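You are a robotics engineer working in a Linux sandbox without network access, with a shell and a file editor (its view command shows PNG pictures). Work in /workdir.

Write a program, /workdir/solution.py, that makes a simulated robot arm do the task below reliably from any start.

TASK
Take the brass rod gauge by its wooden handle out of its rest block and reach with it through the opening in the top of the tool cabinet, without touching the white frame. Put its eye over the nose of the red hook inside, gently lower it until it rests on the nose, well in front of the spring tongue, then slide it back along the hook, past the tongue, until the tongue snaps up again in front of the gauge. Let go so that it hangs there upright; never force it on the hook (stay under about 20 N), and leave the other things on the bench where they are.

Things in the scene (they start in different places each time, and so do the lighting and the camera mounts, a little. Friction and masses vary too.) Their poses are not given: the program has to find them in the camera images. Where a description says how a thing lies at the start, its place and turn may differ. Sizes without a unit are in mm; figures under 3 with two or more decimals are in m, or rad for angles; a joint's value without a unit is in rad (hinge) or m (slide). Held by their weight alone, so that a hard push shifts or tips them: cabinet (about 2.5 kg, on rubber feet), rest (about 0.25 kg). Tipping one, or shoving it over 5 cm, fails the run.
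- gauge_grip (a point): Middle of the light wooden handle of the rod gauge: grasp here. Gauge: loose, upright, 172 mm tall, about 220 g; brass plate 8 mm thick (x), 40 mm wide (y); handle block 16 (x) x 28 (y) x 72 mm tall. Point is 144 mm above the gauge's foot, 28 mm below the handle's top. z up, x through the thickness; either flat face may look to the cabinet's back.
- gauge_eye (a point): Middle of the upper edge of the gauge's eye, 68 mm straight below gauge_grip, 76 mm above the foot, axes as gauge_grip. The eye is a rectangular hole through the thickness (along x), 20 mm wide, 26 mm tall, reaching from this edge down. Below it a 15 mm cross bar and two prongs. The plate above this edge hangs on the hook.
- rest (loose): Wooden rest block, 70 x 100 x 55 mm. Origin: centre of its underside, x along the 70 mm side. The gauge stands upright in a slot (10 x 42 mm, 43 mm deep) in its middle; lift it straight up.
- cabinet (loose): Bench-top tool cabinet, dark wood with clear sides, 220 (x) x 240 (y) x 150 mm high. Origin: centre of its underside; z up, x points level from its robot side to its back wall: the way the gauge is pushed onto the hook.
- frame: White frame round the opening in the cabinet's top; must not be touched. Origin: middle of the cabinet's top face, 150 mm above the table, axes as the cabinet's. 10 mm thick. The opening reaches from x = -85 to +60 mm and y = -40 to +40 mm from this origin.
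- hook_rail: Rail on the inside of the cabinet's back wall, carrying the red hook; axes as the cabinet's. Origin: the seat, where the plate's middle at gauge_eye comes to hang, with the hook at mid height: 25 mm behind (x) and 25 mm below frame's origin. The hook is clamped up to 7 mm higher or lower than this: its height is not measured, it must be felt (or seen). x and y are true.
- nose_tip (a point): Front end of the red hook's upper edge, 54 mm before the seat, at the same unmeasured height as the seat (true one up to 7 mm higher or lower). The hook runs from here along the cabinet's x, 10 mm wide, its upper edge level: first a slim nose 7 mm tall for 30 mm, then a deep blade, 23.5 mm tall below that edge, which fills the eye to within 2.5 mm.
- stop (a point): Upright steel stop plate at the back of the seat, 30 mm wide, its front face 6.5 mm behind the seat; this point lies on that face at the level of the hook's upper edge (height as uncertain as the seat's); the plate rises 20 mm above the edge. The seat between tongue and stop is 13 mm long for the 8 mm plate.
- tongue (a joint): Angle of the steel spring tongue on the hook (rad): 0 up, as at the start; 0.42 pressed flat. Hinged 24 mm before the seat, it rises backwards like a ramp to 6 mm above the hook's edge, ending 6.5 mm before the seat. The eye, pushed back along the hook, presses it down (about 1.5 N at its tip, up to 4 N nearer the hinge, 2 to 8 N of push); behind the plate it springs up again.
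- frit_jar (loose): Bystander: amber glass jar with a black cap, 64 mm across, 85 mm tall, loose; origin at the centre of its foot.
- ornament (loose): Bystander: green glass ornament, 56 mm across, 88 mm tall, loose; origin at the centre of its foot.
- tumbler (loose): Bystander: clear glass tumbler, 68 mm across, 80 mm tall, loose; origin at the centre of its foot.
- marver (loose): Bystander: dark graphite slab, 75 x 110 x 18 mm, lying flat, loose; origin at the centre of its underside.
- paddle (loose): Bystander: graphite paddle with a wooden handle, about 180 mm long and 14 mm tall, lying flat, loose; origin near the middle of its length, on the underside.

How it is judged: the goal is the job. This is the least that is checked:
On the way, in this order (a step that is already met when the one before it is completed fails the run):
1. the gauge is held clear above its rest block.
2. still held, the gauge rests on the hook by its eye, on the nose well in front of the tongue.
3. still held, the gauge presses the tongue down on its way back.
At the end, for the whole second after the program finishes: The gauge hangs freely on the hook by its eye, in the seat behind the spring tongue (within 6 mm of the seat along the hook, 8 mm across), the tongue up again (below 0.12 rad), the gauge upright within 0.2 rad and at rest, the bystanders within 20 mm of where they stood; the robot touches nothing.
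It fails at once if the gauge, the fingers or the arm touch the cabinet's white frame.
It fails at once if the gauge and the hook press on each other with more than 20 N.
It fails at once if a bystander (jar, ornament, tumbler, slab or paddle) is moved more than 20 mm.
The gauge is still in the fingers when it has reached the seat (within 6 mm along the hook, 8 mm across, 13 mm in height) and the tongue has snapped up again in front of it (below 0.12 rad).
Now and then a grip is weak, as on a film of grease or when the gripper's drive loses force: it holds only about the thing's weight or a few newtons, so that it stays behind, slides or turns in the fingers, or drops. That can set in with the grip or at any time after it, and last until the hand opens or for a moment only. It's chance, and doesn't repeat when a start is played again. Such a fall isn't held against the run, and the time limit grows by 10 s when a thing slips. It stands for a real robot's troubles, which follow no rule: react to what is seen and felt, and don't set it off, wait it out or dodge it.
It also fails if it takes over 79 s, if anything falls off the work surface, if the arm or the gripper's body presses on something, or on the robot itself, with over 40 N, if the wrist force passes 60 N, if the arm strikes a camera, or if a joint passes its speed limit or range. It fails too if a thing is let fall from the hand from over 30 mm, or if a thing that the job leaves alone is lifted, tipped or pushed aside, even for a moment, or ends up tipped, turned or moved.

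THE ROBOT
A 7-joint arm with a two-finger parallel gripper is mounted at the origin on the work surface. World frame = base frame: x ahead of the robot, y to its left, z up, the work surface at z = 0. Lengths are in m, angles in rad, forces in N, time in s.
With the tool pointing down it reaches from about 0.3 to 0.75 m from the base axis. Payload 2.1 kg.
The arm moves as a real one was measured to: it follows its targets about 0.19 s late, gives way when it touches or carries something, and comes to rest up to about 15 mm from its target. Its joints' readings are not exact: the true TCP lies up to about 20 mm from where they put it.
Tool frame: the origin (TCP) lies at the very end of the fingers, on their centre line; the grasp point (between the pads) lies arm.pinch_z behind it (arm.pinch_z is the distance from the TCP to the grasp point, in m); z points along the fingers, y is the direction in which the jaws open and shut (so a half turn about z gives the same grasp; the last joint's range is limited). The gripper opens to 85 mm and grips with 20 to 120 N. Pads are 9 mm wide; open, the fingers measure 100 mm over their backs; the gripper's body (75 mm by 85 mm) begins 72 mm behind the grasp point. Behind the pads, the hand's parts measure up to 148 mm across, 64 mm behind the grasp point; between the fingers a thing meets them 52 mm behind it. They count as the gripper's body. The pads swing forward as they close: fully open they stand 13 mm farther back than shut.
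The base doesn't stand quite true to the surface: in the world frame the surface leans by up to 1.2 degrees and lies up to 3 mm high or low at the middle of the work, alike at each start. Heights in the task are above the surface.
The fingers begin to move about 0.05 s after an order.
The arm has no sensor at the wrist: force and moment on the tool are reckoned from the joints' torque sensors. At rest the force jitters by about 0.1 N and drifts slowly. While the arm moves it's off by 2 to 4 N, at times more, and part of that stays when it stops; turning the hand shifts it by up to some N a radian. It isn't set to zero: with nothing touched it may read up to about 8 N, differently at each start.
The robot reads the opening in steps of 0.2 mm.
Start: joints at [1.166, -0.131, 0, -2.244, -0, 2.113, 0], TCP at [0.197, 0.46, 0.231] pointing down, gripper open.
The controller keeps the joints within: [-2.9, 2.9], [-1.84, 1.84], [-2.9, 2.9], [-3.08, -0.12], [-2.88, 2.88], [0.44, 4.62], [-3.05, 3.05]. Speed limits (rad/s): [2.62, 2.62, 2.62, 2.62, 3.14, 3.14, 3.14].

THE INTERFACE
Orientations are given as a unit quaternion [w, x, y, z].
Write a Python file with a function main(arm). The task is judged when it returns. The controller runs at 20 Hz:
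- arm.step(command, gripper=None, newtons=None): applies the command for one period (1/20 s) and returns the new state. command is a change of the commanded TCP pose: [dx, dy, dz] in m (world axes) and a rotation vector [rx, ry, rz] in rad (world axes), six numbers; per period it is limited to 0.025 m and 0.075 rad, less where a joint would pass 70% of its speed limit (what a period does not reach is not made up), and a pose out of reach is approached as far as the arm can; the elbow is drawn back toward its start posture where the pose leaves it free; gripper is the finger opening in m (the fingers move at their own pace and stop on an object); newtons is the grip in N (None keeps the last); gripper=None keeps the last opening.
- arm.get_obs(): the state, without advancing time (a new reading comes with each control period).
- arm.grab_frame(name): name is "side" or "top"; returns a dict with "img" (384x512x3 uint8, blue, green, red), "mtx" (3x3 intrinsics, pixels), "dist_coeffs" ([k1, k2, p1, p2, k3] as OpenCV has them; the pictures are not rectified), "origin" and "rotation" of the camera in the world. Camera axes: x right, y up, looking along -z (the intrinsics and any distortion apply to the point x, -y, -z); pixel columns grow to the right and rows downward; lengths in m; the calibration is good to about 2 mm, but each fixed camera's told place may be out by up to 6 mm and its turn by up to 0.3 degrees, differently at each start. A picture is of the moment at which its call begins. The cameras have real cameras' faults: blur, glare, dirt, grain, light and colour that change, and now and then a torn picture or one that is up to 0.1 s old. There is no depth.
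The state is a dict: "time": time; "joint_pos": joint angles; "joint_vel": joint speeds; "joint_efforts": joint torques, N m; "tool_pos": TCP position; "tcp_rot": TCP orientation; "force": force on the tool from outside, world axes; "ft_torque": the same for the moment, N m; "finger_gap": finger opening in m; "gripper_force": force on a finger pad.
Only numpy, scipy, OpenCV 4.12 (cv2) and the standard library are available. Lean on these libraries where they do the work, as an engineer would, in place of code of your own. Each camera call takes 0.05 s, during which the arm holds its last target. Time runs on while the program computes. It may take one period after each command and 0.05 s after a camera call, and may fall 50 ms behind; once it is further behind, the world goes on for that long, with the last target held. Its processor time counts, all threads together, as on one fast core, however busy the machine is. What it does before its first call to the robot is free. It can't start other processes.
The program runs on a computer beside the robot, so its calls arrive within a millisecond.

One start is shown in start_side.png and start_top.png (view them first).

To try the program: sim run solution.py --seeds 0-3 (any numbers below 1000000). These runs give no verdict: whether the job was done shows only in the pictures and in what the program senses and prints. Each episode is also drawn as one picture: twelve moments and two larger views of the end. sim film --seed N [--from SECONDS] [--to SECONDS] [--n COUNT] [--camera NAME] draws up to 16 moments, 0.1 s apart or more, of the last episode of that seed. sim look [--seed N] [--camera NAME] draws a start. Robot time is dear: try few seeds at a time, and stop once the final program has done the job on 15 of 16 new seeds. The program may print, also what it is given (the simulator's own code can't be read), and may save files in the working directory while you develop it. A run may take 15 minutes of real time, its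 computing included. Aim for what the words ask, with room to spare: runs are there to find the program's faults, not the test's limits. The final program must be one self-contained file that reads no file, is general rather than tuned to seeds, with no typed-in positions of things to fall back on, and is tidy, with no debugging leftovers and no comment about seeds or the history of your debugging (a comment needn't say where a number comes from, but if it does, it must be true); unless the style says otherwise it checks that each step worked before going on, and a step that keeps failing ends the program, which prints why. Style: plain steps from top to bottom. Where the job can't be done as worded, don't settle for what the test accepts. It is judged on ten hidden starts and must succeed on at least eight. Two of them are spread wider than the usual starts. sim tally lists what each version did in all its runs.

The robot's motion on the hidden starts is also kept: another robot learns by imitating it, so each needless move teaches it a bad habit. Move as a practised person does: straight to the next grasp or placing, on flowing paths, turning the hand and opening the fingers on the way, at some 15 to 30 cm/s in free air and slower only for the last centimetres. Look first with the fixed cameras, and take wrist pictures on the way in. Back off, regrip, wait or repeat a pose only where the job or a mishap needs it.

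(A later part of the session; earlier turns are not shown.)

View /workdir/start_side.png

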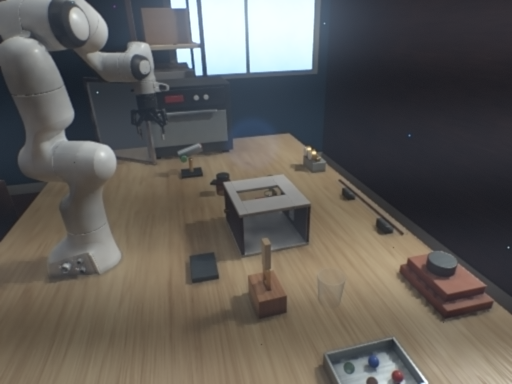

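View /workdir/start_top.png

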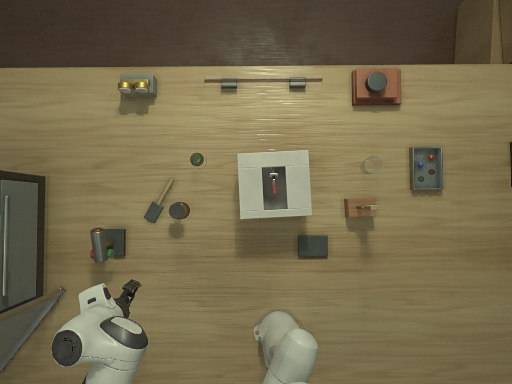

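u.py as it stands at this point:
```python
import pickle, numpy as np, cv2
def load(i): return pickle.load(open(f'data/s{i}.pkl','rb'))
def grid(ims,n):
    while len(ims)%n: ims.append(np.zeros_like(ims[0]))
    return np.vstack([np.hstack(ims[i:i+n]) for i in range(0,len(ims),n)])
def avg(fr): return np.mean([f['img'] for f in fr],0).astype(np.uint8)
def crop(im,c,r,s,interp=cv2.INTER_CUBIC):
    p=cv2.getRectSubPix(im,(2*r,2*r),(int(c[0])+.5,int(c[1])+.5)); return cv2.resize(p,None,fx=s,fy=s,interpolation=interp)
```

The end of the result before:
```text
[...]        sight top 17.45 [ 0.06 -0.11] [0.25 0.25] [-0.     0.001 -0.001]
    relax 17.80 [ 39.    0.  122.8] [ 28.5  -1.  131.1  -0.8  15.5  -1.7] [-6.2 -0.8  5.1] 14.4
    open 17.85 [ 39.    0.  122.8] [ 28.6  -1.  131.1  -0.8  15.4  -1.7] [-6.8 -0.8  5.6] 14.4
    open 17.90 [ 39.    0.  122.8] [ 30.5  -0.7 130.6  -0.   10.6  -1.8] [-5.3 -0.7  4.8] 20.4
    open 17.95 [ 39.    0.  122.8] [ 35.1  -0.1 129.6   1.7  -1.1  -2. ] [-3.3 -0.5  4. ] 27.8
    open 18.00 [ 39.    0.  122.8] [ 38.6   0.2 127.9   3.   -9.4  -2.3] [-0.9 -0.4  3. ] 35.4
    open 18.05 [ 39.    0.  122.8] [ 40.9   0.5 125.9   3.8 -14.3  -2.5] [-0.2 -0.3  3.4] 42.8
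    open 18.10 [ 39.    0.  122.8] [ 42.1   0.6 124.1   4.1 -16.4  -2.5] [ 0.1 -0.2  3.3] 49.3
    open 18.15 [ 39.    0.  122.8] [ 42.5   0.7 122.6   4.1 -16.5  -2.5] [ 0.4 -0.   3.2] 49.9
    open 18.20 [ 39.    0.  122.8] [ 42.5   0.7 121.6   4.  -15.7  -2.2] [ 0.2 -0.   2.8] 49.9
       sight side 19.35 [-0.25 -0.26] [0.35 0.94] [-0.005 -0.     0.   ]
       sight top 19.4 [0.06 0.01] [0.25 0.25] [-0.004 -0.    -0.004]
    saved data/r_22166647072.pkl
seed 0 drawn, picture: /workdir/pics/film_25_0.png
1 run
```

View /workdir/pics/film_25_0.png

```bash
cd /workdir; cat > tr.py <<'E'
from u import *
import sys
np.set_printoptions(precision=1,suppress=True,linewidth=200)
log,shots=pickle.load(open(sys.argv[1],'rb'))
a,b=float(sys.argv[2]),float(sys.argv[3]); k=int(sys.argv[4]) if len(sys.argv)>4 else 1
for c,g,o,fr,t,p,v in log[::k]:
    if a<=o['time']<=b: print('%.2f'%o['time'],fr[0],t[:3]*1000,p[:3]*1000,(p-t)[3:]*1000,'c',c[:3]*1000,'F',o['force'],'g %.1f %.0f'%(o['finger_gap']*1000,o['gripper_force']))
E
python3 tr.py data/r_22166647072.pkl 3.9 11.8 2
```

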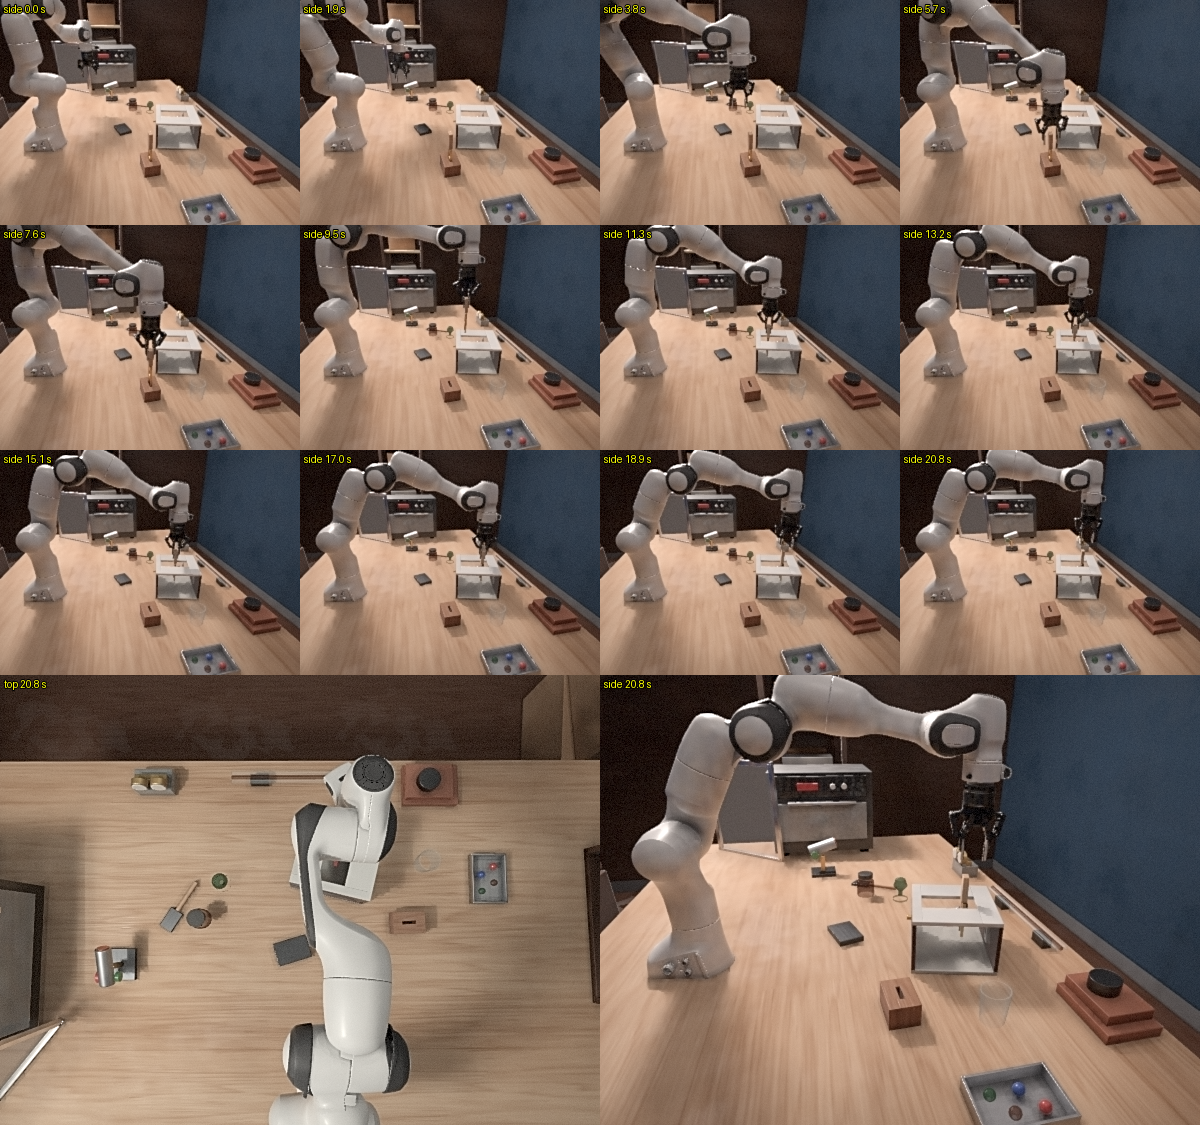

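```text
3.95 g [ -6.   52.2 180. ] [-19.1 104.2 179.4] [ 10.4  -4.2 -27.5] c [  1.4 -10.8   0.3] F [-2.8  2.8 -3.2] g 49.9 0
4.05 g [ -3.9  33.9 178.8] [-15.6  79.1 180.5] [ 16.9  -7.3 -25.8] c [ 3.3 -9.9 -0.3] F [-2.4  3.6 -3.3] g 49.9 0
4.15 g [ -2.   17.2 172.2] [-12.2  55.  181.3] [ 18.  -10.2 -24. ] c [ 1.6 -8.6 -3.9] F [-1.6  3.  -2.8] g 49.9 0
4.30 g [ -0.3   2.2 149.9] [ -5.8  26.7 180.1] [ 17.  -11.3 -14.5] c [-0.5 -3.  -9.7] F [-0.7  2.2 -3.4] g 49.9 0
4.45 g [  0.    0.  129.7] [ -3.    6.4 168.9] [15.3 -8.9 -4.3] c [  0.4  -1.2 -11.9] F [-1.8  1.5 -4.1] g 49.9 0
4.55 g [  0.    0.  120.7] [ -3.5  -3.5 153.6] [12.2 -1.3 -0.9] c [-0.   0.1 -5. ] F [-2.   1.4 -2.3] g 49.9 0
4.70 g [  0.    0.  107.2] [ -2.4 -11.9 132.1] [ 3.7 11.7  1.2] c [ 0.   0.5 -4.9] F [-2.7  2.  -2.6] g 49.9 0
4.85 g [ 0.   0.  93.7] [ -0.4 -11.7 114.9] [-1.5 19.3  3.6] c [ 0.1  0.8 -9.2] F [-2.1  1.6 -3.5] g 49.9 0
4.95 g [ 0.   0.  84.7] [  0.3 -10.1 105.1] [-2.6 20.6  4.7] c [-0.2  0.9 -4.8] F [-2.3  2.3 -3.7] g 49.9 0
5.10 g [ 0.   0.  76.4] [ 1.  -7.9 91.7] [-2.1 16.2  5.1] c [-0.2  0.6 -1.4] F [-2.8  1.8 -3.1] g 49.9 0
5.30 g [ 0.  0. 76.] [-0.2 -6.1 76.3] [-1.3 13.5  4.2] c [-0.2  1.   0.2] F [-2.4  1.5 -3.2] g 49.9 0
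5.40 g [ 0.  0. 76.] [-0.9 -5.4 72.4] [-1.  13.7  3.9] c [0.  0.8 0.5] F [-2.8  1.8 -2.9] g 49.9 0
5.50 g [ 0.  0. 76.] [-0.6 -4.9 71.4] [-0.2 12.6  4.7] c [-0.   0.7  0.7] F [-2.6  1.4 -2.9] g 49.9 0
5.60 g [ 0.  0. 76.] [ 0.7 -4.3 71. ] [ 0.4 10.1  5.9] c [-0.2  0.6  0.8] F [-2.9  1.4 -2.9] g 49.9 0
5.70 g [ 0.  0. 76.] [ 1.9 -3.7 70.6] [1.4 7.5 7.2] c [-0.4  0.5  0.8] F [-2.8  1.  -3.4] g 49.9 0
5.80 g [ 0.  0. 76.] [ 3.  -2.8 70.6] [3.2 4.6 8.3] c [-0.5  0.4  0.8] F [-2.7  1.3 -3.6] g 49.9 0
5.90 g [ 0.  0. 76.] [ 3.6 -1.6 71.5] [5.9 0.9 8.9] c [-0.6  0.3  0.7] F [-2.3  1.1 -3.6] g 49.9 0
6.00 g [ 0.  0. 76.] [ 3.9 -0.1 72.9] [ 9.3 -3.5  8.3] c [-0.5  0.1  0.5] F [-1.8  1.5 -3.8] g 49.9 0
6.10 g [ 0.  0. 76.] [ 3.8  1.2 74.6] [11.8 -7.7  5.6] c [-0.5 -0.1  0.2] F [-2.   2.2 -4.4] g 49.9 0
6.20 g [ 0.  0. 76.] [ 3.   1.8 76.2] [11.3 -9.3  3.2] c [-0.3 -0.2 -0. ] F [-1.4  2.  -4.3] g 49.9 0
6.30 g [ 0.  0. 76.] [ 2.   2.  77.3] [ 9.3 -9.1  1.2] c [-0.2 -0.2 -0.2] F [-1.4  2.1 -4.6] g 49.9 0
6.40 g [ 0.  0. 76.] [ 0.9  2.1 77.9] [ 6.9 -7.7 -0.1] c [-0.1 -0.3 -0.3] F [-1.   2.1 -4.3] g 49.9 0
6.50 g [ 0.  0. 76.] [ 0.   2.  77.8] [ 4.7 -5.5 -0.8] c [ 0.  -0.3 -0.3] F [-1.2  2.2 -4. ] g 49.9 0
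6.60 g [ 0.  0. 76.] [-0.5  1.9 77.4] [ 3.  -3.2 -1.1] c [ 0.1 -0.3 -0.2] F [-1.2  2.2 -4. ] g 44.1 0
6.70 g [ 0.  0. 76.] [-0.9  1.7 77.1] [ 1.9 -1.6 -1.1] c [ 0.1 -0.3 -0.2] F [-1.1  2.6 -3.9] g 29.1 0
6.80 g [ 0.  0. 76.] [-1.1  1.5 76.8] [ 1.2 -0.8 -0.9] c [ 0.2 -0.2 -0.1] F [-0.4  2.8  0.2] g 14.7 58
6.90 g [ 0.  0. 76.] [-0.4  1.2 77.1] [ 0.  -2.7 -0.8] c [ 0.1 -0.2 -0.2] F [-1.9  3.2 -1.9] g 14.4 69
7.00 c [-136. -269.   91.] [-135.9 -269.    88. ] [ 0.  -0.1  0.1] c [-2.4  1.   1.6] F [-2.   3.4 -3.3] g 14.4 69
7.10 c [-136.  -269.    99.2] [-136.  -269.1   88.1] [-0.6  0.1 -1. ] c [ 0.2 -0.2  4.8] F [-2.   3.3 -5.3] g 14.4 68
7.20 c [-136.  -269.   108.2] [-136.  -269.5   88.3] [-3.8  1.1 -2.2] c [0.1 0.1 5.3] F [-1.8  4.  -6.9] g 14.4 68
7.30 c [-136.  -269.   117.2] [-135.9 -269.5   90. ] [-6.9  1.3 -2.3] c [0.1 0.1 6.1] F [-1.4  2.5 -8. ] g 14.4 68
7.40 c [-136.  -269.   126.2] [-136.  -269.1   95.4] [-8.3  0.7 -1.5] c [0.  0.  5.9] F [-1.6  2.  -7.4] g 14.4 68
7.50 c [-136.  -269.   134.6] [-136.  -268.9  105.5] [-7.2 -0.2 -0.7] c [-0.   0.   4.7] F [-0.7  2.3 -6.7] g 14.4 68
7.60 c [-136.  -269.   139.3] [-135.6 -268.9  118.6] [-5.2 -2.8 -0.1] c [-0.1 -0.   2.8] F [-0.3  2.8 -6.6] g 14.4 68
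7.75 c [-136.  -269.   151.4] [-135.1 -269.   137.1] [-3.2 -8.2 -0.1] c [-0.   0.1  5.5] F [-0.7  3.1 -6.6] g 14.4 68
7.90 c [-136.  -269.   176.9] [-136.1 -268.9  148.4] [-1.6 -8.4 -0.2] c [ 0.3  0.3 18.5] F [-0.7  3.1 -6.3] g 14.4 68
8.00 c [-136.  -269.   200.8] [-136.5 -268.6  156.2] [-0.4 -5.8  0.3] c [ 0.2  0.1 12.9] F [-1.9  2.3 -7.5] g 14.4 68
8.15 c [-135.6 -267.7  232.7] [-136.5 -267.8  178.5] [2.5 2.  3.7] c [ 0.6  1.1 10.3] F [-1.5  2.2 -6.6] g 14.4 68
8.30 c [-131.7 -256.1  259.5] [-134.7 -267.   212.7] [ 3.1  0.2 16.1] c [ 4.9  8.5 17.3] F [-2.6  1.5 -4.3] g 14.4 68
8.40 c [-126.6 -240.7  270.7] [-133.4 -265.1  237.3] [ 2.6 -5.3 29.5] c [4.5 7.4 4.8] F [-3.9  1.  -5.1] g 14.4 68
8.50 c [-120.6 -222.5  275.4] [-132.5 -258.8  258.5] [ 3.3 -7.4 37.9] c [5.2 8.5 1.5] F [-2.   1.3 -4.8] g 14.4 68
8.60 c [-114.2 -203.2  276. ] [-129.3 -246.4  275.2] [ 2.2 -9.3 43.1] c [ 5.9  9.5 -0.8] F [-2.1  0.4 -5.2] g 14.4 68
8.70 c [-106.6 -180.2  276. ] [-124.5 -229.5  284.6] [  0.1 -10.   49.1] c [ 7.1 11.2 -0.8] F [-2.8  1.1 -4.3] g 14.4 68
8.80 c [ -98.8 -156.7  276. ] [-119.9 -209.2  287.3] [-1.4 -8.9 53.2] c [ 7.1 11.1 -0.6] F [-1.6  1.6 -5.6] g 14.4 68
8.90 c [ -91.1 -133.2  276. ] [-114.5 -186.3  286.3] [-2.9 -6.1 54.7] c [ 7.1 10.9 -0.4] F [-2.   1.4 -5.9] g 14.4 68
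9.00 c [ -83.3 -109.7  276. ] [-107.7 -161.9  283.9] [-4.5 -3.  55.5] c [ 7.  10.7 -0.4] F [-2.4  0.7 -4.8] g 14.4 68
9.10 c [-75.5 -86.2 276. ] [-100.  -137.4  281.8] [-5.9 -1.5 55.7] c [ 7.  10.6 -0.3] F [-2.2  1.1 -6.5] g 14.4 68
9.20 c [-67.7 -62.7 276. ] [ -92.2 -113.3  280.6] [-6.6 -1.1 55.4] c [ 6.9 10.6 -0.3] F [-0.9  1.  -4.9] g 14.4 68
9.30 c [-61.  -42.3 276. ] [-84.4 -89.6 280.1] [-6.4 -1.2 51.6] c [ 5.7  8.4 -0.2] F [-0.6  1.6 -5. ] g 14.4 68
9.40 c [-55.7 -26.4 274.9] [-76.9 -66.1 280.1] [-5.2 -1.4 43.7] c [ 4.7  6.6 -1.2] F [-0.9  2.1 -6.2] g 14.4 68
9.55 c [-49.3  -6.8 262.7] [-66.4 -34.4 279.8] [-2.3 -1.5 32.8] c [  9.1   9.9 -10.3] F [-0.2  2.3 -5.9] g 14.4 68
9.65 c [-47.3  -0.9 247.6] [-59.5 -18.2 278.3] [ 0.3 -4.3 24. ] c [ 1.5  1.7 -8.4] F [-0.7  0.6 -3.9] g 14.4 68
9.80 c [-47.    0.  228.1] [-55.1  -2.2 267.3] [0.9 4.7 3.6] c [ 0.3 -0.2 -6.2] F [-0.3  1.6 -4.4] g 14.4 68
9.95 c [-47.    0.  211.6] [-49.8   4.6 247.7] [-0.1 11.4 -5.8] c [  0.   -0.5 -11.6] F [ 0.2  1.  -4. ] g 14.4 68
10.05 c [-47.    0.  200.6] [-47.    5.3 233. ] [-0.5 14.5 -8.6] c [-0.2 -0.5 -6.1] F [-0.9  2.5 -4.6] g 14.4 68
10.20 c [-47.    0.  184.1] [-45.    5.6 213.1] [-0.7 14.5 -9.4] c [-0.3 -0.4 -6. ] F [ 0.2  2.3 -5.4] g 14.4 68
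10.35 c [-47.    0.  167.6] [-44.9   4.5 196.3] [ -1.4  12.8 -10.1] c [ -0.3  -0.5 -11.5] F [ 0.2  1.4 -4.8] g 14.4 68
10.45 c [-47.    0.  156.6] [-45.4   3.3 185.2] [ -2.1  11.6 -10.9] c [-0.3 -0.3 -6.1] F [ 0.2  3.1 -4.8] g 14.4 68
10.60 c [-47.    0.  140.7] [-45.9   1.9 168.2] [ -2.5   7.9 -11.7] c [-0.2 -0.2 -5.4] F [-0.   2.5 -4.6] g 14.4 68
10.75 c [-47.    0.  134.5] [-46.7   0.7 151. ] [ -2.9   6.4 -12. ] c [ 0.  0. -3.] F [-0.2  2.3 -4.6] g 14.4 68
10.95 c [-47.    0.  134.5] [-48.1  -0.2 133. ] [ -3.3   8.1 -12. ] c [0.1 0.  0.3] F [-0.2  2.8 -5.5] g 14.4 68
11.05 c [-47.    0.  134.5] [-48.2  -0.1 130.4] [ -3.2   8.1 -11.9] c [ 0.1 -0.   0.6] F [-0.1  2.8 -4.8] g 14.4 68
11.15 c [-47.    0.  134.5] [-47.4   0.  130.6] [ -2.7   5.6 -11.9] c [ 0.  -0.   0.6] F [-0.6  2.6 -5.4] g 14.4 68
11.25 c [-47.    0.  134.5] [-46.5   0.2 130.8] [ -2.2   3.1 -11.9] c [-0.1 -0.   0.6] F [-0.9  2.5 -5.7] g 14.4 68
11.35 c [-47.    0.  134.5] [-45.9   0.3 131. ] [ -1.9   1.5 -11.8] c [-0.2  0.   0.5] F [-1.3  2.6 -6. ] g 14.4 68
11.45 c [-47.    0.  134.5] [-45.6   0.1 131. ] [-2.   0.6 -9.8] c [-0.2  0.   0.5] F [-1.2  2.6 -6.2] g 14.4 68
11.55 c [-47.    0.  134.5] [-45.4  -0.1 131.4] [-2.2 -0.  -6.7] c [-0.3  0.1  0.5] F [-1.1  2.8 -6.3] g 14.4 68
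11.65 c [-47.    0.  134.5] [-45.1  -0.3 132.1] [-2.4 -1.3 -3.6] c [-0.3  0.1  0.4] F [-1.1  2.8 -6. ] g 14.4 68
11.75 c [-47.    0.  134.5] [-44.8  -0.5 133.1] [-2.5 -3.  -1. ] c [-0.3  0.1  0.2] F [-0.7  2.4 -6.3] g 14.4 68
```

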